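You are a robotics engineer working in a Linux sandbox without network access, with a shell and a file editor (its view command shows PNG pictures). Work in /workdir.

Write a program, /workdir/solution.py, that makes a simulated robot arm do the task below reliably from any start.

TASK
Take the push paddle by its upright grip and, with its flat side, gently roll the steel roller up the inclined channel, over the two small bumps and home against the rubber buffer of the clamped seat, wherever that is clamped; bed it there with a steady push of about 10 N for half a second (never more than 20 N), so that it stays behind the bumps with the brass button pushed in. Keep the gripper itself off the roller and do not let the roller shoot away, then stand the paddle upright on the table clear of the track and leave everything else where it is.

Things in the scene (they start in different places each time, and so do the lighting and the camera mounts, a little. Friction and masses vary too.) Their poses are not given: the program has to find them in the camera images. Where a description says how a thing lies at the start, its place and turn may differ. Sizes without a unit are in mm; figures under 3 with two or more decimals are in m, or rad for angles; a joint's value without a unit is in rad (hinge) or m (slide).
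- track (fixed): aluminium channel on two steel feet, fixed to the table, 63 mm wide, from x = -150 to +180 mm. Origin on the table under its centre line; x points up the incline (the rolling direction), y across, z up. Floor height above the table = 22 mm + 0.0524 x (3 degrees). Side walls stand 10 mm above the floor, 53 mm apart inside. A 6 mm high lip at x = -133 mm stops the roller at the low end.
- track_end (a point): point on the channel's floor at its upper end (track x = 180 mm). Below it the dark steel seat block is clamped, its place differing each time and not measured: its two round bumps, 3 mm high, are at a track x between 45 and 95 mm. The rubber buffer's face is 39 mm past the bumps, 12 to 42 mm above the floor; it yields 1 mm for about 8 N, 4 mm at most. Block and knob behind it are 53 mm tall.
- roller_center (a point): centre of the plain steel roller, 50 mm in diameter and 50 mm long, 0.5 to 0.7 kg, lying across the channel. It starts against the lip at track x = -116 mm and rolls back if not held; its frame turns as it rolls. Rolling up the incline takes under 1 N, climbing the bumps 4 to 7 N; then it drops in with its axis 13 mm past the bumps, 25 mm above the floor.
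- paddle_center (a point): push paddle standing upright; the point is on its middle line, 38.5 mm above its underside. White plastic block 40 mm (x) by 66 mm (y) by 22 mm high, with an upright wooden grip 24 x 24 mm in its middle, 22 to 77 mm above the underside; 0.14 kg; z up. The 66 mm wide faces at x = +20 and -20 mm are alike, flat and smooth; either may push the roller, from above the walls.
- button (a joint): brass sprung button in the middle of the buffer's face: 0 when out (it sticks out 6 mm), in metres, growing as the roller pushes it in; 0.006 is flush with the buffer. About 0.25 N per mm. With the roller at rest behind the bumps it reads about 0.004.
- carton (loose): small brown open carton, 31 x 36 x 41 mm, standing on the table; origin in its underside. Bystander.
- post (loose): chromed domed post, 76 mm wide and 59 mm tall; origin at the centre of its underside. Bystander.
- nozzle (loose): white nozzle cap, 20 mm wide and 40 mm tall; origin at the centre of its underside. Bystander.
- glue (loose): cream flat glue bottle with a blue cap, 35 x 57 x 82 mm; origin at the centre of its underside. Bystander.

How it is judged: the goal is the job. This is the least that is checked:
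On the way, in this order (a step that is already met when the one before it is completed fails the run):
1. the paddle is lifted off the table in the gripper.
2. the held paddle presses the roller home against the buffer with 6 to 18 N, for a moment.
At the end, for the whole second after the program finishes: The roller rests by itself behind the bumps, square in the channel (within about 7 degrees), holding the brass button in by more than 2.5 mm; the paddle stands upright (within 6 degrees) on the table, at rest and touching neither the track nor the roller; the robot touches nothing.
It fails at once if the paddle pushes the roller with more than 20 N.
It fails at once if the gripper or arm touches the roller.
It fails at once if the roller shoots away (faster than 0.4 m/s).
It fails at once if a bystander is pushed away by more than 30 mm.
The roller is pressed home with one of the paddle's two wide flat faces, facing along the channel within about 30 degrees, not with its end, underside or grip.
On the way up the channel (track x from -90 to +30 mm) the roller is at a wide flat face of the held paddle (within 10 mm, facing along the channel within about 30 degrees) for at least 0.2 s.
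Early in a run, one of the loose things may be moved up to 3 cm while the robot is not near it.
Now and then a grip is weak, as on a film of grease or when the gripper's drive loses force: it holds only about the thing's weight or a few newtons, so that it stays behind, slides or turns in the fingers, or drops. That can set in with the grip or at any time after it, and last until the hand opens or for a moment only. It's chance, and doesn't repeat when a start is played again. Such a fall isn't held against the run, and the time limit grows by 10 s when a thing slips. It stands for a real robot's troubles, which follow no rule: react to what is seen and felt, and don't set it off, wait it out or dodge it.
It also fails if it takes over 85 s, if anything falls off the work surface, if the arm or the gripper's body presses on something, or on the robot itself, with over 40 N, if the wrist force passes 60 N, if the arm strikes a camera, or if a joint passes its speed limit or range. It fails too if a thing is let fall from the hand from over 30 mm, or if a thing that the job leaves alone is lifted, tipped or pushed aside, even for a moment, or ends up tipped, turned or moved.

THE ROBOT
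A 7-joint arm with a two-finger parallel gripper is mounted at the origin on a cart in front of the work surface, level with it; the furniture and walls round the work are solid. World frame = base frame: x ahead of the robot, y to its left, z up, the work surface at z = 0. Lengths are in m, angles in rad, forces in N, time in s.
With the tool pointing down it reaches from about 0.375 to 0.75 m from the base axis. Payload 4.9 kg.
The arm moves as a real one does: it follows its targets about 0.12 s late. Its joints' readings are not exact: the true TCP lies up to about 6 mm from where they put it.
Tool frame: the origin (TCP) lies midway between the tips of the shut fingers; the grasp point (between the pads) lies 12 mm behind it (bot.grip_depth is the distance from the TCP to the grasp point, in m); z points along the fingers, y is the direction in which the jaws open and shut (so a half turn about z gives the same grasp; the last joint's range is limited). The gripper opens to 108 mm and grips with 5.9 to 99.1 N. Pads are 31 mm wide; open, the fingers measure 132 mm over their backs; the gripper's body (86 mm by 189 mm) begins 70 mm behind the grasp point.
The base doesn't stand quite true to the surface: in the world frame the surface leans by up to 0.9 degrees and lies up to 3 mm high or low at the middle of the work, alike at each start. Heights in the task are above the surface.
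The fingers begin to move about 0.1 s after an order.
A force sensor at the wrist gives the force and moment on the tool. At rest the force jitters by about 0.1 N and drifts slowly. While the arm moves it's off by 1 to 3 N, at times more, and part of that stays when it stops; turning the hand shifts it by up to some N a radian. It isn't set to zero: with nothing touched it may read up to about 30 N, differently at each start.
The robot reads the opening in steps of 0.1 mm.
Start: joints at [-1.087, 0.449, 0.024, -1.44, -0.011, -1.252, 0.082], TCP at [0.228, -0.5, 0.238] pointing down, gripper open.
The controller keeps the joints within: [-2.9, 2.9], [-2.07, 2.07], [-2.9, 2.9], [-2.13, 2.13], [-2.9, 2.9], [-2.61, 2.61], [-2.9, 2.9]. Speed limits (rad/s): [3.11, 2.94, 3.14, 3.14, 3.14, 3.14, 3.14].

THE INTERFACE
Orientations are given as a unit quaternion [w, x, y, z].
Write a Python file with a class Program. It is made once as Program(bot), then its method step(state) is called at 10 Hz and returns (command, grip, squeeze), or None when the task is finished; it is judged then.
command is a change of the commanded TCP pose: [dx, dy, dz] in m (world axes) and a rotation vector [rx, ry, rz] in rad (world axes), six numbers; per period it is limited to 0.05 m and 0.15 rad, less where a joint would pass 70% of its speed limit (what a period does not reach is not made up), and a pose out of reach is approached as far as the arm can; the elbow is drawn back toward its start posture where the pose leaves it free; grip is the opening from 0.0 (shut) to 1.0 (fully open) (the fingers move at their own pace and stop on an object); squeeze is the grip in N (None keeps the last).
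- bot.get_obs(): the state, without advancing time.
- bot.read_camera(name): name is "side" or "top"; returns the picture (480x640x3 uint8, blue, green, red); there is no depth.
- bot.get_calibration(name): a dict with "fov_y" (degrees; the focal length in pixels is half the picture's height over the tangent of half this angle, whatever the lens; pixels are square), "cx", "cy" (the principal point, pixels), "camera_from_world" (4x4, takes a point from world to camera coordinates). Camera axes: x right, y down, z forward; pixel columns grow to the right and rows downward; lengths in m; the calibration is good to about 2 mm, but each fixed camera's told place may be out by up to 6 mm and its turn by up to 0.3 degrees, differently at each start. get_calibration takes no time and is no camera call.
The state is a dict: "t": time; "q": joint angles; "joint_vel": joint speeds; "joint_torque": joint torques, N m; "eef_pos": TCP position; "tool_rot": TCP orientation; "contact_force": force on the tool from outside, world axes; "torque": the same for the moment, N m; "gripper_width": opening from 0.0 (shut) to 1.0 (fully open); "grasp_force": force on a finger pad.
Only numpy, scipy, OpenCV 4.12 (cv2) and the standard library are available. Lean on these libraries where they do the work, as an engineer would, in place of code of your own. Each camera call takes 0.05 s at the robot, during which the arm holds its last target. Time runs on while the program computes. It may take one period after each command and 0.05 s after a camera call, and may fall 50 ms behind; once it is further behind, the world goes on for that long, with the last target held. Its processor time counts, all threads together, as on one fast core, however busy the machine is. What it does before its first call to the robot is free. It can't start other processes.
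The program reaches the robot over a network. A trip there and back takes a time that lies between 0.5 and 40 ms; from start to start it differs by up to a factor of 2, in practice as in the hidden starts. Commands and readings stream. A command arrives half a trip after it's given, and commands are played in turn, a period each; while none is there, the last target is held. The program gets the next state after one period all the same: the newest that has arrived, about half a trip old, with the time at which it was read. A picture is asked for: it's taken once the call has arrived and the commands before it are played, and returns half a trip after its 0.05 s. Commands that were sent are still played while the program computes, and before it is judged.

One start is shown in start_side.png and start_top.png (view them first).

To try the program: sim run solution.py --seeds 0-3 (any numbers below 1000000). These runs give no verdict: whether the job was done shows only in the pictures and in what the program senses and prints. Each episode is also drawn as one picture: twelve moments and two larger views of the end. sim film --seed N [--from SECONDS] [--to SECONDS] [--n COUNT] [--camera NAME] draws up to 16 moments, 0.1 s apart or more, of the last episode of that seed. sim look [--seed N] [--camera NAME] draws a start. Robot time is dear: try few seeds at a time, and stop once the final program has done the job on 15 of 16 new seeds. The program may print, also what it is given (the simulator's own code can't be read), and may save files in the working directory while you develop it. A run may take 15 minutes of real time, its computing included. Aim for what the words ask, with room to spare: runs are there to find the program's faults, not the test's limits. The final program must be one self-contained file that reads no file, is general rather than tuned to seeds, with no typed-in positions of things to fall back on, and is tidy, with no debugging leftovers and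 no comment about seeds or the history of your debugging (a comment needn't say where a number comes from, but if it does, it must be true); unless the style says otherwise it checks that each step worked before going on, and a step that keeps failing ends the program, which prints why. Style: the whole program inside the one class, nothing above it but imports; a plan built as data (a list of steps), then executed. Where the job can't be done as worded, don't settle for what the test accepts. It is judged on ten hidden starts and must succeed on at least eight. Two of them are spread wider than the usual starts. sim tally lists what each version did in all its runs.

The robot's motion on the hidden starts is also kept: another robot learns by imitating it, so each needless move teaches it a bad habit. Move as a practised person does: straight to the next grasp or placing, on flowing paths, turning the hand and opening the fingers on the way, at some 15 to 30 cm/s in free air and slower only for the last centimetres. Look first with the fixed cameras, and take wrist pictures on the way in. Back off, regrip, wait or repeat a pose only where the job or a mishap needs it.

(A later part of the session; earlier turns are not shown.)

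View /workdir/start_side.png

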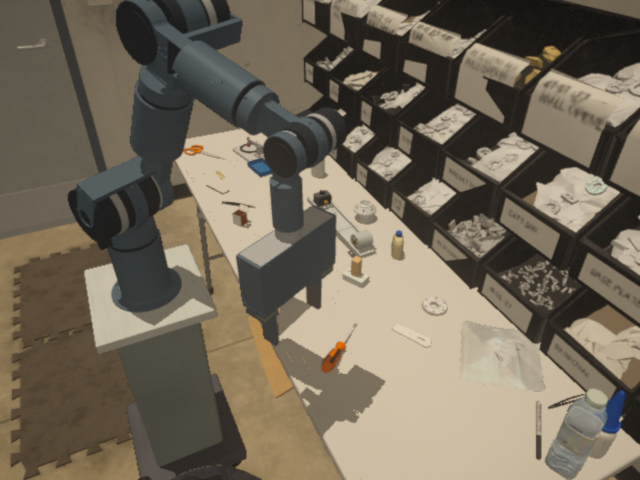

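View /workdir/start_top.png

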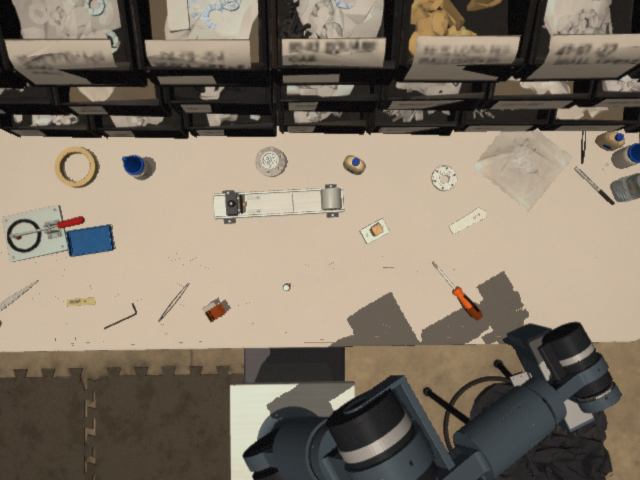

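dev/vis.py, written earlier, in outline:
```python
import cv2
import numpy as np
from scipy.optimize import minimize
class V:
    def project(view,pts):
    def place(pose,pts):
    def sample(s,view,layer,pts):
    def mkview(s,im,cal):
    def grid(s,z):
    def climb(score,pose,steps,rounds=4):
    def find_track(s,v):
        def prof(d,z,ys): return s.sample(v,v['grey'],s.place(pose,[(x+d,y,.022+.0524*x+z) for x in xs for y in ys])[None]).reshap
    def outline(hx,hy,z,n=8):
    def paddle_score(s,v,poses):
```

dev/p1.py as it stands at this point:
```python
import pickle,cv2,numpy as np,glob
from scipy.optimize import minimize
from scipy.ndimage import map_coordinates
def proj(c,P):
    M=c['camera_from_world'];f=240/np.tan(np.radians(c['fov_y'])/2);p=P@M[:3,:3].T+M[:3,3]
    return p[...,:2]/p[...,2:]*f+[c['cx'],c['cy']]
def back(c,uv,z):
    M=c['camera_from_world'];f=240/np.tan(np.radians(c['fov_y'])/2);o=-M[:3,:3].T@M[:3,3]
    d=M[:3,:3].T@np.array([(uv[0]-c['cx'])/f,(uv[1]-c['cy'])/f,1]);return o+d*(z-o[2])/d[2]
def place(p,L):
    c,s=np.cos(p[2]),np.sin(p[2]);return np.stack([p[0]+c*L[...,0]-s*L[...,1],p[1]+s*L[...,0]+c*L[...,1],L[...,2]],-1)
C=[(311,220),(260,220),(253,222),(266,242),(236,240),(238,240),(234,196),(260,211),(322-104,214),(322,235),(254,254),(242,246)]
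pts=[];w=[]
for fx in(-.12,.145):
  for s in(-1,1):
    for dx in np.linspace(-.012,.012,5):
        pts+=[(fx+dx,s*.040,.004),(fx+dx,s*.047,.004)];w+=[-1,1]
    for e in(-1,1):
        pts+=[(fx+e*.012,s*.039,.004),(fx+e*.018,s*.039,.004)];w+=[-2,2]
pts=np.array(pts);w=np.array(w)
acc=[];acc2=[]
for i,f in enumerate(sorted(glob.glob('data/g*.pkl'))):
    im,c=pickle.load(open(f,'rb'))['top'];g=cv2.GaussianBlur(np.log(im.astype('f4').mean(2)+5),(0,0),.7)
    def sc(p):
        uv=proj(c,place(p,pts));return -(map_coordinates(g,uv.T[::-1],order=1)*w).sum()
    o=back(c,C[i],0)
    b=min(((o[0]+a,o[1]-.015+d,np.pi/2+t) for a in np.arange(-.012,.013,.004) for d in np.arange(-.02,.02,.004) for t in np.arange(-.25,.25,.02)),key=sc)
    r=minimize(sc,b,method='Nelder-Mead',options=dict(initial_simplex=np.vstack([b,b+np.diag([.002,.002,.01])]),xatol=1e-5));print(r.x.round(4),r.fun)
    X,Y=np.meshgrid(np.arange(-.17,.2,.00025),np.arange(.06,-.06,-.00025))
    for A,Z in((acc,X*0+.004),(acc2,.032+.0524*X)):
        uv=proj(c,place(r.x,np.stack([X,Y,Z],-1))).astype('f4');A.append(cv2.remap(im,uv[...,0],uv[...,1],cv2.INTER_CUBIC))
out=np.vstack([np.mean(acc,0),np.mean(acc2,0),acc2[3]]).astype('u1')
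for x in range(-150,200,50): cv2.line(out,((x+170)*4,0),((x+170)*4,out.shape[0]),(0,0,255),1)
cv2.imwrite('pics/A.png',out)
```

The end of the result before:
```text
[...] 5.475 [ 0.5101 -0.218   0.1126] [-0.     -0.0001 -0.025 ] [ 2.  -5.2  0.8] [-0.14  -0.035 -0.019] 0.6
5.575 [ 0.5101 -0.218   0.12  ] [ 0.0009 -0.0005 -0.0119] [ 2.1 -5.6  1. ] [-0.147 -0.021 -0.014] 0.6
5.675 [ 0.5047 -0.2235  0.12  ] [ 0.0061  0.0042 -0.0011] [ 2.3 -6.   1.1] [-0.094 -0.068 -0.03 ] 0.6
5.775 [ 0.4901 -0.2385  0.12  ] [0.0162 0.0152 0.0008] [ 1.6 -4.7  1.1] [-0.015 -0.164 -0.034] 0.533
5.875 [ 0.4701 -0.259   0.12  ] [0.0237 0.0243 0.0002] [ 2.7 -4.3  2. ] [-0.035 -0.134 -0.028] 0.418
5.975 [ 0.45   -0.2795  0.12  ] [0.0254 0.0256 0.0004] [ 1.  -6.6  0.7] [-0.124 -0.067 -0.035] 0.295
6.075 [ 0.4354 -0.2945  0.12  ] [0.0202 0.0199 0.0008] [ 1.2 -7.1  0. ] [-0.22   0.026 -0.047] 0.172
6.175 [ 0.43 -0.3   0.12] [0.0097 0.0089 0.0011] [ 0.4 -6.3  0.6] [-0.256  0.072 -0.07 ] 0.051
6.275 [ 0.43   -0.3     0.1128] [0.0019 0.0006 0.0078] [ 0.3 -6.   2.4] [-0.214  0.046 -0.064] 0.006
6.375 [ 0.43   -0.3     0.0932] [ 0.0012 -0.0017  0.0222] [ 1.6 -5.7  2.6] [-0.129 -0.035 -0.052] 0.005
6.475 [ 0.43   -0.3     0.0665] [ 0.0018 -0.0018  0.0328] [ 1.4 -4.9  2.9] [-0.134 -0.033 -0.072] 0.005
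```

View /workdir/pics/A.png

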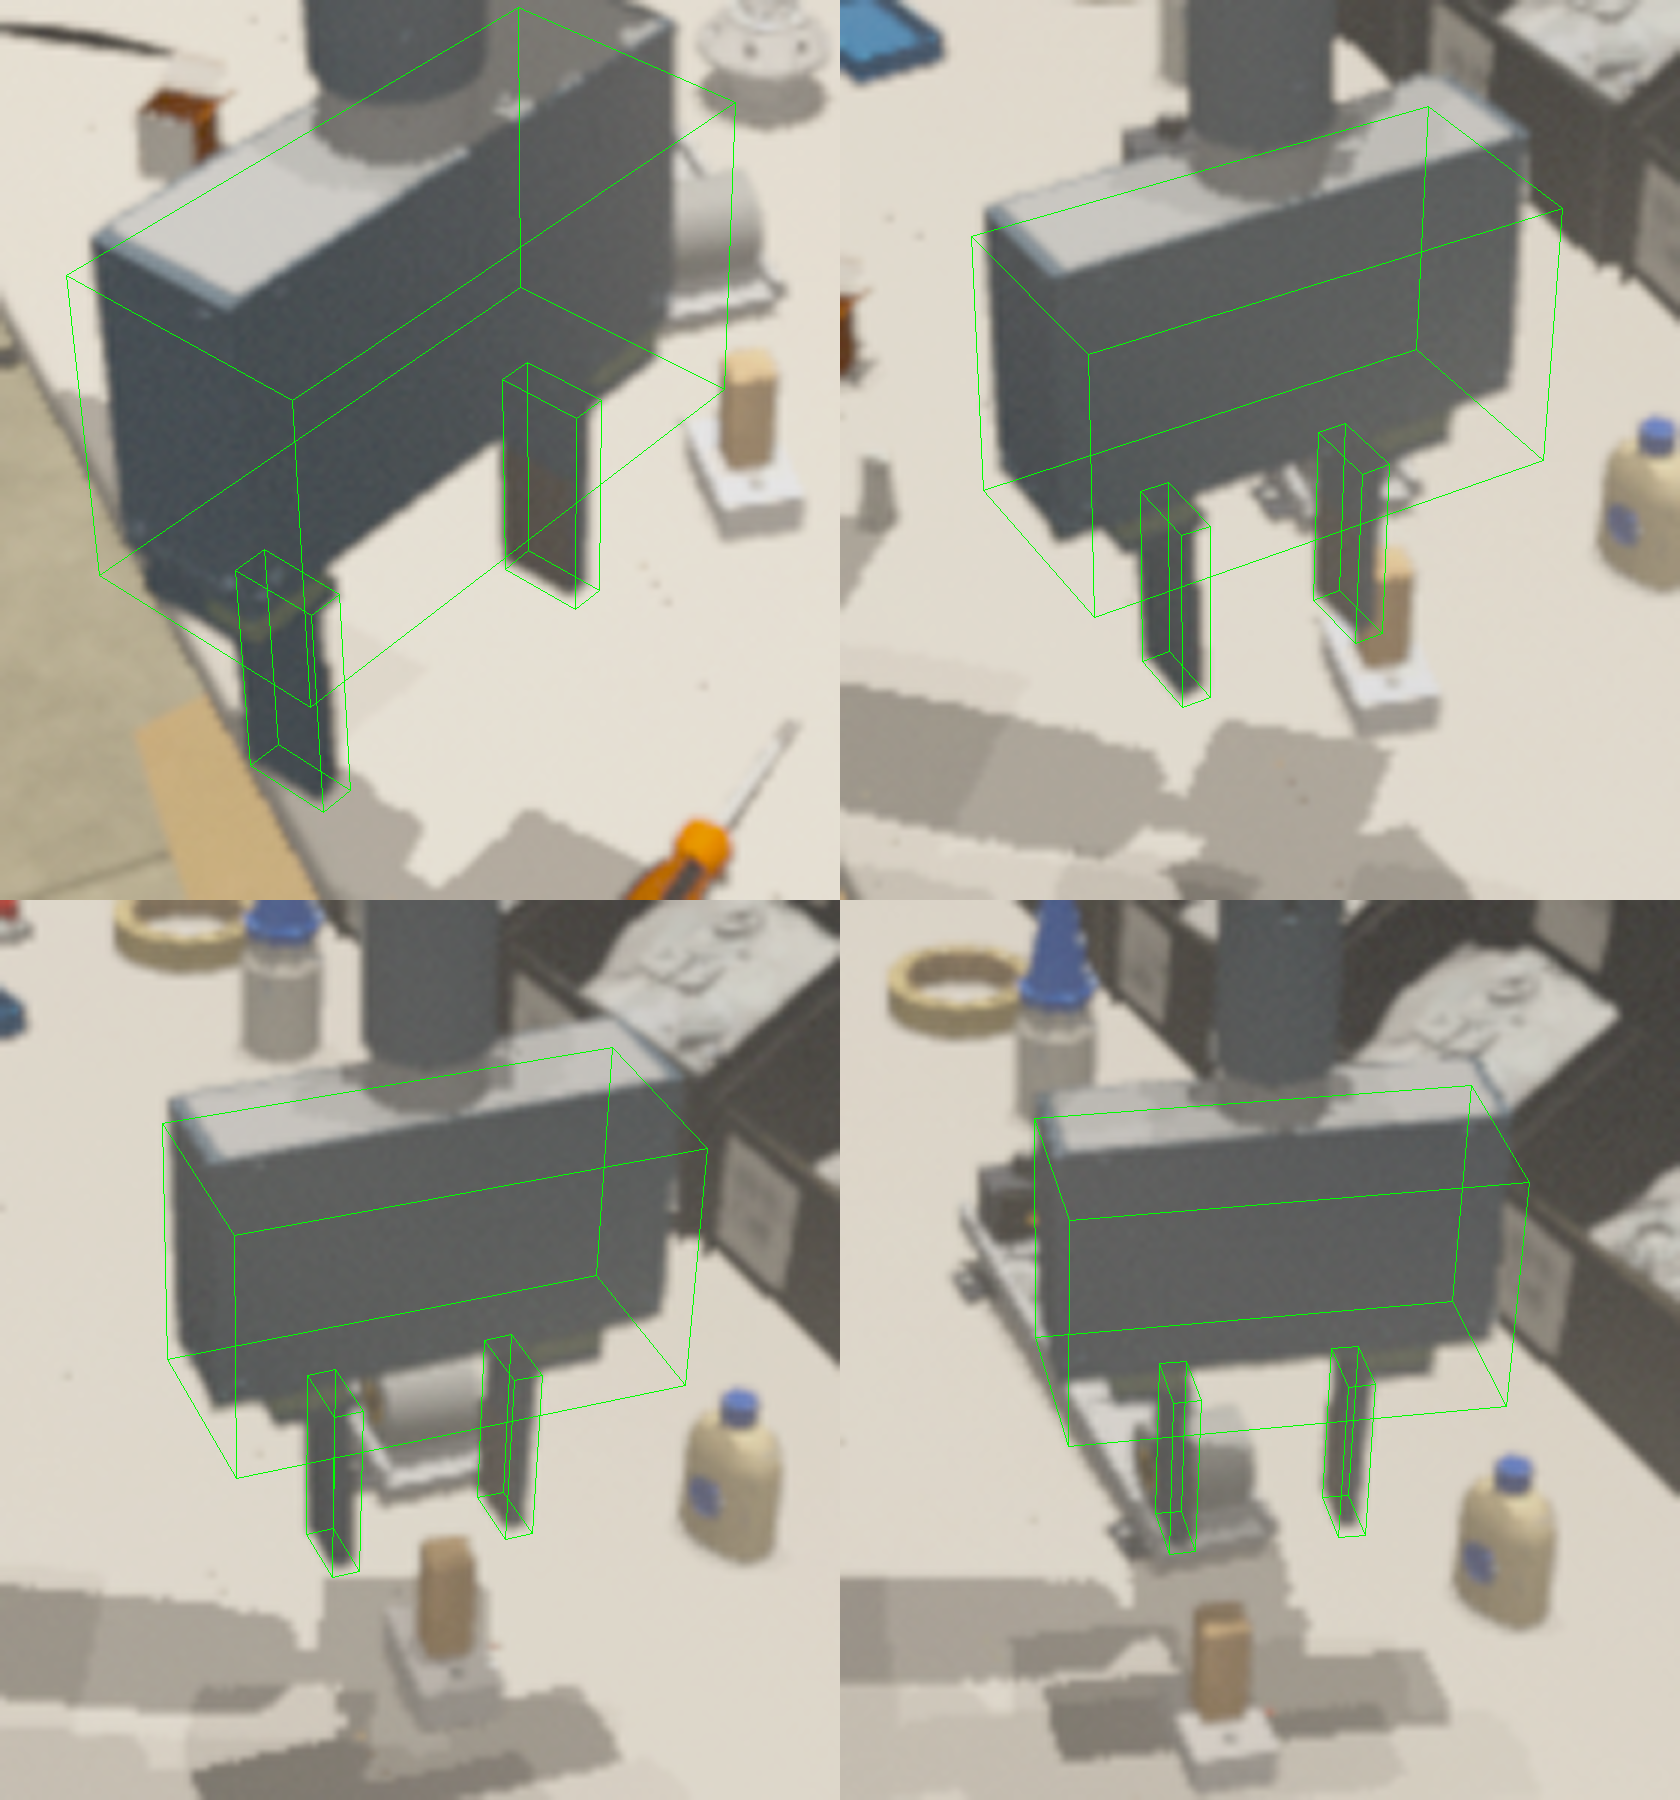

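```bash
cd /workdir; cat > dev/p3.py <<'E'
import sys;sys.path.insert(0,'dev')
from vis import *
import pickle,itertools,glob
from scipy.spatial.transform import Rotation as Rot
from scipy.ndimage import map_coordinates as mc
s=V();log,pics=pickle.load(open('data/e000.pkl','rb'))
D=[(st,s.mkview(*p['side'])) for st,p in pics]
def sil(v,st,g):
    R=Rot.from_quat(st['tool_rot'],scalar_first=True);w=st['gripper_width']*.054
    fx,ft,bx,by,bz=g[:5]*1e-3
    B=[((-bx,-by,-.2),(bx,by,-bz)),((-fx,w,-.09),(fx,w+ft,0)),((-fx,-w-ft,-.09),(fx,-w,0))]
    H=[cv2.convexHull(s.project(v,R.apply(list(itertools.product(*zip(*b))))+st['eef_pos']).astype('f4'))[:,0] for b in B]
    P=[];N=[]
    for k,h in enumerate(H):
        for a,b in zip(h,np.roll(h,-1,0)):
            n=np.array([b[1]-a[1],a[0]-b[0]]);L=np.linalg.norm(n);n/=L
            if n[1]<-.3:continue
            for u in np.linspace(.1,.9,10):
                p=a+u*(b-a)
                P.append(p);N.append(np.r_[n,L*(not any(cv2.pointPolygonTest(o,tuple(map(float,p)),True)>-1 for j,o in enumerate(H) if j!=k))])
    return np.array(P),np.array(N)
def sc(g):
    t=0
    for st,v in D:
        P,N=sil(v,st,g);P=P+g[5:7];im=cv2.GaussianBlur(v['im'].astype('f4').mean(2),(0,0),.5)
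        t+=(np.clip(mc(im,(P+.8*N[:,:2]).T[::-1],order=1)-mc(im,(P-.8*N[:,:2]).T[::-1],order=1),-20,200)*N[:,2]).sum()
    return -t
g=np.array([14.5,10,26,92,88,-.5,-1.])
for it in range(2):
    r=minimize(sc,g,method='Nelder-Mead',options=dict(initial_simplex=np.vstack([g,g+np.diag([1,1,3,3,3,.5,.5])]),maxfev=400));g=r.x;print(g.round(2),r.fun)
E
python3 dev/p3.py
```

```text
[13.44 11.81 24.98 94.45 87.11 -0.94 -0.84] -582992.25
[13.65 11.76 25.05 94.55 86.37 -0.95 -1.12] -584866.5
```

```bash
cd /workdir; cat > solution.py <<'E'
import itertools

import cv2
import numpy as np
from scipy.spatial.transform import Rotation


class Program:
    """Rolls the steel roller home with the push paddle, then stands the paddle back.

    A pose is (x, y, z, yaw). Steps are generators that yield one command a period.
    """

    class Mishap(Exception):
        """A step did not work; the text says how."""

    # Robot.
    DT = 0.1
    FULL_OPENING = 0.108
    OPENING = 0.068
    SQUEEZE = 50.0
    FAST = 0.28
    ACCELERATION = 0.7
    TURN_RATE = 1.4
    TABLE_PLANE = (-0.017, -0.007, 0.0061)  # z = a x + b y + c in the arm's readings, found by touch
    HAND_BODY = ((-0.025, -0.0945, -0.2), (0.025, 0.0945, -0.087))

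    # Paddle, from the middle of its underside.
    BLOCK = ((-0.020, -0.033, 0.0), (0.020, 0.033, 0.022))
    GRIP = ((-0.012, -0.012, 0.022), (0.012, 0.012, 0.077))
    FACE = 0.020
    GRASP_HEIGHT = 0.047  # fingertips stay above the roller even with the paddle down on the walls
    HOVER_HEIGHT = 0.112

    # Track, in its own frame.
    FEET = [(x, side) for x in (-0.120, 0.145) for side in (-1, 1)]
    SLOPE = 0.0524
    WALL = 0.010
    RIDE = 0.0175  # paddle's underside over the floor: midway between the walls and the roller's axis
    ENTRY = -0.195  # where the paddle lines up behind the track
    ROLLER_START = -0.116
    RADIUS = 0.025
    BUMP_TO_BUFFER = 0.026  # the roller's travel from meeting the bumps to meeting the buffer
    BED_FORCE = 10.0

    # Cameras.
    AREA = ((0.26, 0.76), (-0.52, 0.52))
    CELL = 0.002

    def __init__(self, bot):
        self.bot = bot
        self.plan = [
            ("survey", self.survey),
            ("approach", self.approach),
            ("grasp", self.grasp),
            ("lift", self.lift),
            ("line up", self.line_up),
            ("roll", self.roll),
            ("bed", self.bed),
            ("withdraw", self.withdraw),
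            ("set down", self.set_down),
            ("release", self.release),
        ]
        self.cube = self.cube_edges()
        self.state = self.target = self.runner = None
        self.velocity = np.zeros(3)
        self.opening = self.FULL_OPENING
        self.holding = False

    def step(self, state):
        self.state = state
        if self.runner is None:
            self.runner = self.execute()
        return next(self.runner, None)

    def execute(self):
        tool = self.rotation(self.state)
        jaws = tool.apply((0, 1, 0))
        self.target = np.r_[self.state["eef_pos"], np.arctan2(jaws[1], jaws[0])]
        self.aim = tool
        for name, action in self.plan:
            self.phase = name
            try:
                yield from action()
            except self.Mishap as why:
                print(f"{name}: {why}")
                return

    # ------------------------------------------------------------------ steps

    def survey(self):
        view = self.look("top")
        self.track, self.buffer = self.find_track(view)
        self.paddle = self.find_paddle(view)
        yield from ()

    def approach(self):
        hover = self.grasp_pose(self.HOVER_HEIGHT)
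        yield from self.move(hover, self.FAST, blend=0.16)
        self.paddle = self.find_paddle(self.look("top"), near=self.paddle)
        yield from self.move(self.grasp_pose(self.HOVER_HEIGHT), self.FAST, blend=0.006)
        view = self.look("side")
        self.register(view)
        seen = self.find_paddle(view, near=self.paddle)
        offset = seen[:2] - self.paddle[:2]
        print("offset", offset, view["c"] - view["c0"], seen[3] - self.paddle[3])
        self.track[:2] += offset
        self.paddle[:2] += offset
        self.home = self.paddle.copy()

    def grasp(self):
        yield from self.move(self.grasp_pose(0.092), 0.15, blend=0.010)
        yield from self.move(self.grasp_pose(self.GRASP_HEIGHT), 0.15)
        self.opening = 0.0
        for _ in range(12):
            yield self.command(self.target)
            if self.state["grasp_force"] > 0.6 * self.SQUEEZE:
                break
        self.in_hand = np.array([0.0, 0.0, -self.GRASP_HEIGHT])
        self.holding = True

    def lift(self):
        yield from self.move(self.target + (0, 0, 0.026, 0), 0.15)
        print("lift", self.see_held())

    def line_up(self):
        yield from self.move(self.on_track(self.ENTRY), self.FAST, blend=0.004)
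        print("entry", self.see_held())

    def roll(self):
        touch = self.ROLLER_START - self.RADIUS - self.FACE
        bumps = self.buffer - 2 * self.RADIUS - self.FACE - self.BUMP_TO_BUFFER
        yield from self.move(self.on_track(touch - 0.008), 0.10, arrive=0.04)
        yield from self.move(self.on_track(touch + 0.008), 0.04, arrive=0.04)
        yield from self.move(self.on_track(bumps - 0.012), 0.10, arrive=0.02, brake=0.2)
        x = bumps - 0.012
        zero = self.push()
        print("bumps", bumps, "buffer", bumps + self.BUMP_TO_BUFFER)
        while x < bumps + 0.016:
            x += 0.0015
            yield self.command(self.on_track(x))
        self.x = x

    def bed(self):
        yield self.command(self.target)
        yield self.command(self.target)
        zero = self.push()
        x = self.x
        while self.push() - zero < 2.5 and x < self.x + 0.03:
            x += 0.0005
            yield self.command(self.on_track(x))
        for _ in range(15):
            x += np.clip((self.BED_FORCE - self.push() + zero) * 0.00004, -0.0005, 0.0005)
            yield self.command(self.on_track(x))
        self.x = x

    def withdraw(self):
        yield from self.move(self.on_track(self.x - 0.02, 0.010), 0.08)
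        print("withdraw", self.see_held())
        yield from self.move(self.on_track(self.ENTRY, 0.010), self.FAST, blend=0.04)

    def set_down(self):
        spot = np.r_[self.home[:3] - self.in_hand, self.target[3]]
        yield from self.move(spot + (0, 0, 0.025, 0), self.FAST, blend=0.015)
        yield from self.move(spot + (0, 0, 0.004, 0), 0.1, arrive=0.01)
        zero = self.state["contact_force"][2]
        while self.state["contact_force"][2] - zero < 3 and self.target[2] > spot[2] - 0.005:
            yield self.command(self.target - (0, 0, 0.0006, 0))
        print("down", self.state["eef_pos"][2] - spot[2])

    def release(self):
        self.holding = False
        self.opening = self.OPENING
        for _ in range(3):
            yield self.command(self.target)
        self.look("top")
        yield from self.move(self.target + (0, 0, 0.07, 0), 0.2)
        self.look("side")

    # ----------------------------------------------------------------- motion

    @staticmethod
    def rotation(state):
        return Rotation.from_quat(state["tool_rot"], scalar_first=True)

    def command(self, pose):
        """The command that takes the hand, pointing down with its jaws along the yaw, to a pose."""
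        aim = Rotation.from_euler("xz", (np.pi, pose[3] + np.pi / 2))
        shift, turn = pose[:3] - self.target[:3], (aim * self.aim.inv()).as_rotvec()
        self.target, self.aim, self.velocity = np.array(pose), aim, shift / self.DT
        return np.r_[shift, turn], self.opening / self.FULL_OPENING, self.SQUEEZE

    def move(self, goal, speed, blend=0.0, arrive=0.0, brake=0.5):
        """Steers to the goal with limited acceleration; hands over, still moving, within `blend` of it."""
        while True:
            way, turn = goal[:3] - self.target[:3], goal[3] - self.target[3]
            distance = np.linalg.norm(way)
            if distance <= blend + 1e-6 and abs(turn) <= 5 * blend + 1e-6:
                return
            half = brake * self.DT / 2
            turn_time = max(abs(turn) / self.TURN_RATE, self.DT)
            pace = min(speed, np.sqrt((half + arrive) ** 2 + 2 * brake * distance) - half, distance / turn_time)
            change = way * pace / max(distance, 1e-9) - self.velocity
            if distance > pace * self.DT + 1e-9 or pace > np.linalg.norm(self.velocity):
                change *= min(1.0, self.ACCELERATION * self.DT / max(np.linalg.norm(change), 1e-9))
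            shift = (self.velocity + change) * self.DT
            share = min(1.0, 1.3 * np.linalg.norm(shift) / distance) if distance > 1e-6 else 1.0
            limit = self.TURN_RATE * self.DT
            yield self.command(self.target + np.r_[shift, np.clip(turn * share, -limit, limit)])

    def push(self):
        """The wrist's force reading against the rolling direction."""
        return -self.state["contact_force"][:2] @ (np.cos(self.track[3]), np.sin(self.track[3]))

    # --------------------------------------------------------------- geometry

    def table(self, x, y):
        a, b, c = self.TABLE_PLANE
        return a * x + b * y + c

    def floor(self, x):
        return 0.022 + self.SLOPE * x

    @staticmethod
    def place(pose, points):
        """Points given in the frame of a pose (or of each of several poses), in the world."""
        pose = np.asarray(pose, float)[..., None, :]
        cos, sin = np.cos(pose[..., 3]), np.sin(pose[..., 3])
        x, y, z = np.atleast_2d(points).T
        return np.stack([cos * x - sin * y, sin * x + cos * y, z + 0 * cos], -1) + pose[..., :3]

    def above_table(self, pose, points):
        """Like `place`, with heights counted from the leaning table."""
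        world = self.place(np.asarray(pose) * (1, 1, 0, 1), points)
        world[..., 2] += self.table(world[..., 0], world[..., 1])
        return world

    @staticmethod
    def nearest_half_turn(yaw, reference):
        return reference + (yaw - reference + np.pi / 2) % np.pi - np.pi / 2

    def push_yaw(self):
        return self.nearest_half_turn(self.track[3], -np.pi / 2)

    def grasp_pose(self, height):
        yaw = self.nearest_half_turn(self.paddle[3], self.push_yaw() - 0.3)
        return np.r_[self.paddle[:3] + (0, 0, height), yaw]

    def on_track(self, x, lift=0.0):
        """The hand's pose that holds the paddle at pushing height over track x."""
        paddle = self.above_table(self.track, (x, 0, self.floor(x + self.FACE) + self.RIDE + lift))[0]
        pose = np.r_[paddle, self.push_yaw()]
        return np.r_[self.place(pose, -self.in_hand)[0], pose[3]]

    # ----------------------------------------------------------------- vision

    def look(self, camera):
        """A picture with its calibration, the hand's state, and colour layers relative to the table."""
        picture = self.bot.read_camera(camera)
        calibration = self.bot.get_calibration(camera)
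        before, after = self.state, self.bot.get_obs()
        return self.make_view(picture, calibration, before, after)

    def make_view(self, picture, calibration, before, after):
        matrix = np.asarray(calibration["camera_from_world"])
        view = {"R": matrix[:3, :3], "t": matrix[:3, 3], "eye": -matrix[:3, :3].T @ matrix[:3, 3],
                "f": picture.shape[0] / 2 / np.tan(np.radians(calibration["fov_y"]) / 2),
                "c": np.array([calibration["cx"], calibration["cy"]]), "state": before}
        view["c0"] = view["c"].copy()
        log = np.log(picture.astype(np.float32) + 8)
        bench = self.sample(log, self.project(view, self.grid(10 * self.CELL))).reshape(-1, 3)
        bench = bench[bench.sum(1) >= np.median(bench.sum(1))]
        view["log"] = cv2.subtract(log, (*np.median(bench, 0).tolist(), 0))
        blue, green, red = cv2.split(view["log"])
        view["grey"] = cv2.GaussianBlur((blue + green + red) / 3, (0, 0), 0.6)
        view["wood"] = np.clip(((red + green) / 2 - blue - 0.05) / 0.25, 0, 1) * np.clip((0.5 - red + green) / 0.2, 0, 1)
        return view

    def grid(self, cell):
        x, y = np.meshgrid(*(np.arange(*span, cell) for span in self.AREA), indexing="ij")
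        return np.stack([x, y, self.table(x, y)], -1)

    @staticmethod
    def project(view, points):
        local = points @ view["R"].T + view["t"]
        return local[..., :2] / local[..., 2:] * view["f"] + view["c"]

    @staticmethod
    def cast(view, pixel, point, normal):
        """Where a pixel's ray meets the plane through a point."""
        ray = view["R"].T @ np.r_[(pixel - view["c"]) / view["f"], 1]
        return view["eye"] + ray * ((point - view["eye"]) @ normal) / (ray @ normal)

    @staticmethod
    def sample(layer, pixels):
        rows = pixels.reshape(-1, pixels.shape[-2], 2).astype(np.float32)
        values = cv2.remap(layer, rows, None, cv2.INTER_LINEAR, borderMode=cv2.BORDER_REPLICATE)
        return values.reshape(pixels.shape[:-1] + layer.shape[2:])

    @staticmethod
    def climb(score, start, steps, reach, rounds=3):
        """Coarse-to-fine grid search; `score` rates many trials at once. Returns the best and its score."""
        best, steps = np.asarray(start, float), np.asarray(steps, float)
        for _ in range(rounds):
            axes = [np.arange(-reach, reach + 1) * step if step else [0] for step in steps]
            trials = best + np.stack(np.meshgrid(*axes), -1).reshape(-1, len(steps))
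            scores = score(trials)
            best, steps, reach = trials[scores.argmax()], steps / 2, 2
        return best, scores.max()

    def find_track(self, view):
        """The track's pose, from its four dark feet, and the track x of the buffer's face."""
        def grey(pose, points):
            return self.sample(view["grey"], self.project(view, self.above_table(pose, points)))

        grid = self.grid(self.CELL)
        flat = self.sample(view["grey"], self.project(view, grid))
        pad, (rows, columns) = 90, flat.shape
        spots = np.pad(cv2.blur(cv2.morphologyEx(flat, cv2.MORPH_BLACKHAT, np.ones((13, 13))), (5, 5)), pad)
        dark = np.pad(cv2.blur(-flat, (21, 21)), pad)
        marks = [(x, 0.038 * side, 0) for x, side in self.FEET] + [(0.135, 0, 0)]
        found = []
        for yaw in np.radians(np.arange(-180, 180, 2)):
            cells = np.round(self.place((0, 0, 0, yaw), marks)[:, :2] / self.CELL).astype(int) + pad
            *feet, seat = (layer[i:i + rows:2, j:j + columns:2] for layer, (i, j) in zip([spots] * 4 + [dark], cells))
            score = np.minimum.reduce(feet) * np.clip(seat, 0, 1)
            i, j = np.unravel_index(score.argmax(), score.shape)
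            found.append((score[i, j], *grid[2 * i, 2 * j], yaw))
        rim = [(x + d, 0.043 * side, 0, side) for x, side in self.FEET for d in np.linspace(-0.012, 0.012, 4)]
        rim += [(x + 0.015 * end, y * side, end, 0) for x, side in self.FEET for end in (-1, 1) for y in (0.038, 0.041)]
        inner, outer = ([(x + d * nx, y + d * ny, 0.004) for x, y, nx, ny in rim] for d in (-0.0025, 0.0025))
        pose, contrast = self.climb(lambda poses: (grey(poses, outer) - grey(poses, inner)).mean(-1),
                                    max(found)[1:], (0.002, 0.002, 0, 0.012), 2, rounds=4)
        if contrast < 0.15:
            raise self.Mishap("the track is not to be seen")
        places = np.arange(0.076, 0.142, 0.0005)
        before, behind, block = (
            grey(pose, [(x + d, y, self.floor(x) + 0.042) for x in places for y in (-0.017, -0.012, 0.012, 0.017)])
            .reshape(len(places), -1).mean(1) for d in (-0.003, 0.003, 0.040))
        return pose, places[(before - behind - 0.5 * block).argmax()]

    @staticmethod
    def cube_edges():
        """Points along a unit cube's edges, with each one's direction and its two faces."""
        points, directions, faces = [], [], []
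        for axis, u, v, t in itertools.product(range(3), (0, 1), (0, 1), np.linspace(0.08, 0.92, 8)):
            points.append(np.roll((t, u, v), axis))
            directions.append(np.eye(3)[axis])
            faces.append(((axis + 1) % 3 + 3 * u, (axis + 2) % 3 + 3 * v))
        return np.array(points), np.array(directions), np.array(faces)

    def edges(self, view, box, others, outline_only):
        """Pixels, outward normals and weights of the edges of a box that the other boxes leave in sight.

        A box is (rotation matrix, origin, low corner, high corner).
        """
        matrix, origin, low, high = box
        unit, directions, faces = self.cube
        eye, size = (view["eye"] - origin) @ matrix, np.subtract(high, low)
        facing = np.r_[eye < low, eye > high][faces].sum(1)
        keep = facing == 1 if outline_only else facing >= 1
        points = (low + unit * size) @ matrix.T + origin
        for other_matrix, other_origin, other_low, other_high in others:
            start, ray = (points - other_origin) @ other_matrix, (view["eye"] - points) @ other_matrix + 1e-9
            hits = (np.array([other_low, other_high])[:, None] - start) / ray
            keep &= hits.max(0).min(1) < np.maximum(hits.min(0).max(1), 1e-3)
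        pixels = self.project(view, points[keep])
        along = self.project(view, points[keep] + (directions[keep] * size) @ matrix.T / 8) - pixels
        lengths = np.linalg.norm(along, axis=1) + 1e-9
        normals = along[:, ::-1] * (1, -1) / lengths[:, None]
        centre = self.project(view, matrix @ (low + size / 2) + origin)
        normals *= np.sign(((pixels - centre) * normals).sum(1))[:, None]
        return pixels, normals, lengths

    def hand_boxes(self, state):
        frame, half = (self.rotation(state).as_matrix(), state["eef_pos"]), state["gripper_width"] * self.FULL_OPENING / 2
        return [(*frame, *self.HAND_BODY)] + [
            (*frame, (-0.014, y, -0.09), (0.014, y + 0.012, 0.0)) for y in (half, -half - 0.012)]

    def register(self, view):
        """Shifts the view's calibration so that the dark hand appears where the arm says it is."""
        boxes = self.hand_boxes(view["state"])
        parts = [self.edges(view, box, boxes[:k] + boxes[k + 1:], True) for k, box in enumerate(boxes)]
        pixels, normals, weights = map(np.concatenate, zip(*parts))
        weights = weights * (normals[:, 1] > -0.3)

        def score(shifts):
            inside, outside = (self.sample(view["grey"], pixels + d * normals + shifts[:, None]) for d in (-1.2, 1.2))
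            return np.clip(outside - inside, -0.3, 0.8) @ weights / weights.sum()

        shift, contrast = self.climb(score, (0, 0), (1, 1), 10)
        view["c"] = view["c"] + shift
        view["hand_contrast"] = contrast

    def match_paddle(self, view, matrix, origin, reach, rounds=3):
        """Slides a paddle's picture up to `reach` pixels; returns the best score and its origin's pixel."""
        hand = self.hand_boxes(view["state"])
        block, grip = (matrix, origin, *self.BLOCK), (matrix, origin, *self.GRIP)
        rim, rim_normals, rim_weights = self.edges(view, block, hand + [grip], False)
        wood, wood_normals, wood_weights = self.edges(view, grip, hand, True)
        pixel = self.project(view, origin)
        if len(rim) < 12 or len(wood) < 6:
            return 0.0, pixel

        def score(shifts):
            a, b, c = (self.sample(view["log"], rim + d * rim_normals + shifts[:, None]) for d in (-1.2, 0, 1.2))
            sharp = np.minimum((np.abs(a - b) + np.abs(c - b)) @ np.ones(3, np.float32) / 0.6, 1)
            inside, outside = (self.sample(view["wood"], wood + d * wood_normals + shifts[:, None]) for d in (-1.3, 1.3))
            return (sharp @ rim_weights / rim_weights.sum() + (inside - outside) @ wood_weights / wood_weights.sum()) / 2

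        shift, best = self.climb(score, (0, 0), (1, 1), reach, rounds)
        return best, pixel + shift

    def fit_standing(self, view, point, yaws, reach):
        """The best (score, x, y, z, yaw) of an upright paddle near a point."""
        def trial(yaw, at, span, rounds):
            score, pixel = self.match_paddle(view, Rotation.from_euler("z", yaw).as_matrix(), at, span, rounds)
            return (score, *self.cast(view, pixel, at, np.array([0, 0, 1.0])), yaw)

        _, *point, yaw = max(trial(yaw, point, reach, 1) for yaw in yaws)
        return max(trial(yaw + turn, np.array(point), 1, 3) for turn in np.linspace(-0.09, 0.09, 7))

    def find_paddle(self, view, near=None):
        """The pose of the paddle standing on the table."""
        if near is not None:
            fits = [self.fit_standing(view, near[:3], [near[3]], 16)]
        else:
            grid = self.grid(2 * self.CELL)
            wood = self.sample(view["wood"], self.project(view, grid + (0, 0, 0.06)))
            blobs = cv2.blur(wood, (5, 5)) - cv2.blur(wood, (13, 13))
            peaks = np.argwhere((blobs == cv2.dilate(blobs, np.ones((11, 11)))) & (blobs > 0.2))
            peaks = sorted(map(tuple, peaks), key=lambda cell: -blobs[cell])[:4]
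            fits = [self.fit_standing(view, grid[cell], np.radians(np.arange(0, 180, 9)), 2) for cell in peaks]
        print("paddle", np.round(fits, 3))
        score, *pose = max(fits, default=(0,))
        if score < 0.4:
            raise self.Mishap("no upright paddle is to be seen")
        return np.array(pose)

    def see_held(self):
        """Where the held paddle's underside is in the hand, and how far it has turned in the fingers."""
        view = self.look("side")
        self.register(view)
        state = view["state"]
        frame = self.rotation(state) * Rotation.from_euler("xz", (np.pi, np.pi / 2))
        expected = state["eef_pos"] + frame.apply(self.in_hand)
        _, pixel = self.match_paddle(view, frame.as_matrix(), expected, 12, 1)
        point = self.cast(view, pixel, expected, view["R"][2])
        score, pixel, roll = max(((*self.match_paddle(view, (frame * Rotation.from_euler("x", roll)).as_matrix(), point, 2), roll)
                                  for roll in np.linspace(-0.2, 0.2, 5)), key=lambda fit: fit[0])
        point = self.cast(view, pixel, expected, frame.apply((1, 0, 0)))
        return score, frame.inv().apply(point - state["eef_pos"]), roll, pixel - self.project(view, expected), view["c"] - view["c0"], view["hand_contrast"]
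E
cat > dev/wrap.py <<'E'

import pickle,os,time
np.set_printoptions(suppress=True,precision=4,linewidth=200)
_P=Program
class Program(_P):
    def __init__(s,bot):
        _P.__init__(s,bot);s._log=[];s._pics=[];s._id=None
    def make_view(s,*a):
        s._pics.append((getattr(s,'phase',''),a));return _P.make_view(s,*a)
    def step(s,st):
        t=time.process_time();tg=None if s.target is None else s.target.copy()
        r=_P.step(s,st)
        s._log.append(dict(st,cmd=tg,phase=getattr(s,'phase',''),cpu=time.process_time()-t,track=np.array(getattr(s,'track',None))))
        if r is None or len(s._log)%60==0:
            if s._id is None:
                s._id='%d'%(abs(s.bot.get_calibration('top')['camera_from_world'][0,3])*1e7);print('id',s._id)
            pickle.dump((s._log,s._pics),open('/workdir/data/r%s.pkl'%s._id,'wb'))
        return r
E
cat > dev/off.py <<'E'
import sys;sys.path.insert(0,'.')
from solution import *
import glob,pickle,time
np.set_printoptions(suppress=True,precision=4,linewidth=200)
s=Program(None)
for f in sorted(glob.glob('data/g*.pkl')):
    d=pickle.load(open(f,'rb'));t=time.time();v=s.make_view(*d['top'],d['st'],d['st']);t0=time.time();print(s.find_track(v));t1=time.time();s.find_paddle(v);print(round(t0-t,3),round(t1-t0,3),round(time.time()-t1,3))
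E
python3 dev/off.py
```

```text
(array([ 0.579 , -0.0365, -0.0035,  1.3723]), np.float64(0.10950000000000003))
paddle [[ 0.747  0.523 -0.323 -0.001  0.224]
 [ 0.257  0.379  0.507 -0.004  3.045]
 [ 0.268  0.71   0.5   -0.009  2.109]
 [ 0.426  0.671 -0.139 -0.004  0.314]]
0.019 0.044 0.08
(array([ 0.5533,  0.0738, -0.0038,  1.7498]), np.float64(0.10750000000000003))
paddle [[ 0.776  0.446 -0.177 -0.     0.247]
 [ 0.257  0.371  0.511 -0.004  3.015]
 [ 0.235  0.688  0.488 -0.009  2.917]
 [ 0.24   0.668  0.527 -0.009  1.818]]
0.013 0.041 0.077
(array([ 0.5638,  0.0985, -0.0041,  1.4072]), np.float64(0.09450000000000001))
paddle [[ 0.835  0.526 -0.325 -0.001  0.06 ]
 [ 0.239  0.379  0.508 -0.004  3.015]
 [ 0.426  0.705  0.504 -0.009  1.384]
 [ 0.411  0.703 -0.228 -0.004  1.354]]
0.01 0.04 0.077
(array([ 0.5078,  0.0605, -0.003 ,  1.6042]), np.float64(0.11450000000000003))
paddle [[ 0.809  0.47  -0.284  0.     2.012]
 [ 0.263  0.372  0.499 -0.004  3.075]
 [ 0.24   0.701  0.473 -0.009  3.075]
 [ 0.238  0.671  0.483 -0.009  2.64 ]]
0.009 0.038 0.077
(array([ 0.5403,  0.1285, -0.0041,  1.3933]), np.float64(0.11900000000000004))
paddle [[ 0.796  0.419 -0.273  0.001  1.698]
 [ 0.51   0.716 -0.213 -0.005  3.015]
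 [ 0.246  0.372  0.503 -0.004  2.955]
 [ 0.258  0.678  0.482 -0.009  2.827]]
0.009 0.039 0.078
(array([ 0.5248,  0.1315, -0.0037,  1.4796]), np.float64(0.083))
paddle [[ 0.827  0.507 -0.223 -0.001  1.511]
 [ 0.485  0.709 -0.2   -0.004  1.19 ]
 [ 0.242  0.691  0.479 -0.009  2.955]
 [ 0.241  0.375  0.504 -0.004  3.015]]
0.013 0.041 0.078
(array([ 0.619 ,  0.1378, -0.0054,  1.5543]), np.float64(0.09700000000000002))
paddle [[ 0.743  0.57  -0.176 -0.002  2.356]
 [ 0.285  0.374  0.5   -0.004  3.015]
 [ 0.241  0.699  0.476 -0.009  3.075]
 [ 0.447  0.736 -0.225 -0.005  0.344]]
0.01 0.042 0.078
(array([ 0.5808,  0.0525, -0.0042,  1.4616]), np.float64(0.11950000000000004))
paddle [[ 0.76   0.512 -0.219 -0.001  2.955]
 [ 0.251  0.695  0.48  -0.009  2.985]
 [ 0.492  0.676 -0.173 -0.004  0.374]
 [ 0.221  0.376  0.503 -0.004  2.985]]
0.01 0.039 0.079
(array([ 0.5963,  0.1738, -0.0052,  1.683 ]), np.float64(0.085))
paddle [[ 0.786  0.502 -0.279 -0.     2.483]
 [ 0.489  0.675 -0.215 -0.004  0.441]
 [ 0.241  0.689  0.479 -0.009  2.797]
 [ 0.481  0.682 -0.233 -0.004  0.09 ]]
0.009 0.042 0.076
(array([ 0.5373, -0.0645, -0.0026,  1.6785]), np.float64(0.084))
paddle [[ 0.81   0.441 -0.28   0.001  1.227]
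 [ 0.49   0.667 -0.204 -0.004  1.13 ]
 [ 0.252  0.691  0.483 -0.009  2.797]
 [ 0.195  0.383  0.505 -0.004  3.015]]
0.012 0.041 0.075
(array([ 0.4755,  0.075 , -0.0025,  1.4297]), np.float64(0.10150000000000002))
paddle [[ 0.732  0.396 -0.309  0.002 -0.06 ]
 [ 0.236  0.375  0.508 -0.004  3.015]
 [ 0.207  0.708  0.504 -0.009  0.314]
 [ 0.441  0.358  0.176 -0.001  2.58 ]]
0.009 0.04 0.075
(array([ 0.5113,  0.1285, -0.0036,  1.3809]), np.float64(0.12400000000000004))
paddle [[ 0.792  0.403 -0.228  0.001  1.668]
 [ 0.241  0.365  0.503 -0.003  3.045]
 [ 0.262  0.687  0.477 -0.009  2.895]
 [ 0.406  0.651 -0.238 -0.003  0.531]]
0.009 0.042 0.076
```

```bash
cd /workdir; cat > dev/run.sh <<'E'
cd /workdir; cat solution.py dev/wrap.py $2 > dev/t.py; sim run dev/t.py --seeds $1
E
cat > dev/show.py <<'E'
import pickle,sys,numpy as np
np.set_printoptions(suppress=True,precision=4,linewidth=220)
log,pics=pickle.load(open('data/r%s.pkl'%sys.argv[1],'rb'));a,b=map(float,sys.argv[2:4]);T=log[-1]['track'];c,s=np.cos(T[3]),np.sin(T[3]);R=np.array([[c,s,0],[-s,c,0],[0,0,1]])
f=lambda v,p:' '.join('%7.*f'%(p,x) for x in v)
for l in log[1:]:
    if a<=l['t']<=b: print('%5.2f %-8s'%(l['t'],l['phase']),'cmd',f(R@(l['cmd'][:3]-T[:3])*1e3,1),'err',f(R@(l['eef_pos']-l['cmd'][:3])*1e3,1),'F',f(R@(l['contact_force']-log[0]['contact_force']),1),'M',f(R@(l['torque']-log[0]['torque']),2),'w %.1f g %.0f cpu %.2f'%(l['gripper_width']*108,l['grasp_force'],l['cpu']))
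E
bash dev/run.sh 0-2
```

```text
seed 0: ran (18.78 s, 0.16 s of it while the program computed)
  peaks (forces smoothed over 0.04 s; joint_speed as a share of its limit): {'wrist_N': 7.76, 'joint_speed': 0.33}
  printed:
    paddle [[ 0.747  0.523 -0.323 -0.001  0.224]
     [ 0.257  0.379  0.507 -0.004  3.045]
     [ 0.268  0.71   0.5   -0.009  2.109]
     [ 0.426  0.671 -0.139 -0.004  0.314]]
    paddle [[ 0.746  0.523 -0.323 -0.001  0.224]]
    paddle [[ 0.514  0.515 -0.323 -0.001  0.314]]
    offset [-0.0078  0.    ] [0. 0.] 0.09
    lift (np.float64(0.6062691505009223), array([ 0.    , -0.0033, -0.0588]), np.float64(0.0), array([-1.  ,  2.75]), array([-0.25, -3.  ]), np.float64(0.3958130750273065))
    entry (np.float64(0.672576985830814), array([-0.    , -0.0012, -0.0602]), np.float64(0.0), array([-0.5 ,  3.75]), array([-0.25, -3.75]), np.float64(0.49737137995376696))
    id 211586
    bumps 0.013500000000000022 buffer 0.03950000000000002
    withdraw (np.float64(0.6525508305476204), array([ 0.    , -0.0035, -0.0593]), np.float64(0.0), array([-1. ,  3.5]), array([ 0. , -3.5]), np.float64(0.3419181936373664))
    down 0.000994901290180615
seed 1: ran (20.16 s, 0.17 s of it while the program computed)
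  peaks (forces smoothed over 0.04 s; joint_speed as a share of its limit): {'wrist_N': 12.71, 'joint_speed': 0.34}
  printed:
    paddle [[ 0.776  0.446 -0.177 -0.     0.247]
     [ 0.257  0.371  0.511 -0.004  3.015]
     [ 0.235  0.688  0.488 -0.009  2.917]
     [ 0.24   0.668  0.527 -0.009  1.818]]
    paddle [[ 0.77   0.446 -0.177 -0.     0.247]]
    paddle [[ 0.768  0.446 -0.186 -0.     0.157]]
    offset [-0.0002 -0.0096] [2.75 0.  ] -0.09
    lift (np.float64(0.7067042010489745), array([-0.    , -0.0036, -0.0604]), np.float64(0.0), array([-0.75,  3.  ]), array([ 2.5 , -3.25]), np.float64(0.41727617490635294))
    entry (np.float64(0.6617819189574117), array([-0.    , -0.0025, -0.059 ]), np.float64(0.0), array([-0.75,  3.5 ]), array([ 2.75, -2.5 ]), np.float64(0.400801709060308))
    id 268150
    bumps 0.01150000000000002 buffer 0.03750000000000002
    withdraw (np.float64(0.6755791340899049), array([-0.    , -0.0025, -0.0595]), np.float64(0.0), array([-0.5,  3.5]), array([ 2.25, -3.  ]), np.float64(0.4017138221059499))
    down 0.000924760750903815
seed 2: ran (19.4 s, 0.11 s of it while the program computed)
  peaks (forces smoothed over 0.04 s; joint_speed as a share of its limit): {'wrist_N': 8.11, 'joint_speed': 0.27}
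  printed:
    paddle [[ 0.835  0.526 -0.325 -0.001  0.06 ]
     [ 0.239  0.379  0.508 -0.004  3.015]
     [ 0.426  0.705  0.504 -0.009  1.384]
     [ 0.411  0.703 -0.228 -0.004  1.354]]
    paddle [[ 0.834  0.526 -0.325 -0.001  0.06 ]]
    paddle [[ 0.653  0.525 -0.327 -0.001 -0.03 ]]
    offset [-0.0009 -0.0027] [ 0.75 -7.  ] -0.09
    lift (np.float64(0.6585223972703633), array([ 0.    , -0.0142, -0.059 ]), np.float64(0.0), array([-3.25,  0.25]), array([ 0.75, -6.75]), np.float64(0.4241036236595055))
    entry (np.float64(0.8317185115666539), array([ 0.    , -0.0117, -0.0621]), np.float64(0.0), array([-3.75,  4.75]), array([ 0.25, -7.25]), np.float64(0.5157427712008972))
    id 161788
    bumps -0.0014999999999999875 buffer 0.02450000000000001
    withdraw (np.float64(0.857084108964042), array([-0.    , -0.0125, -0.0608]), np.float64(0.0), array([-3.5 ,  4.25]), array([ 0.  , -6.75]), np.float64(0.4632631914613903))
    down 0.0011294627213461889
seed 0 drawn, picture: /workdir/pics/film_18_0.png
seed 1 drawn, picture: /workdir/pics/film_18_1.png
seed 2 drawn, picture: /workdir/pics/film_18_2.png
3 run
```

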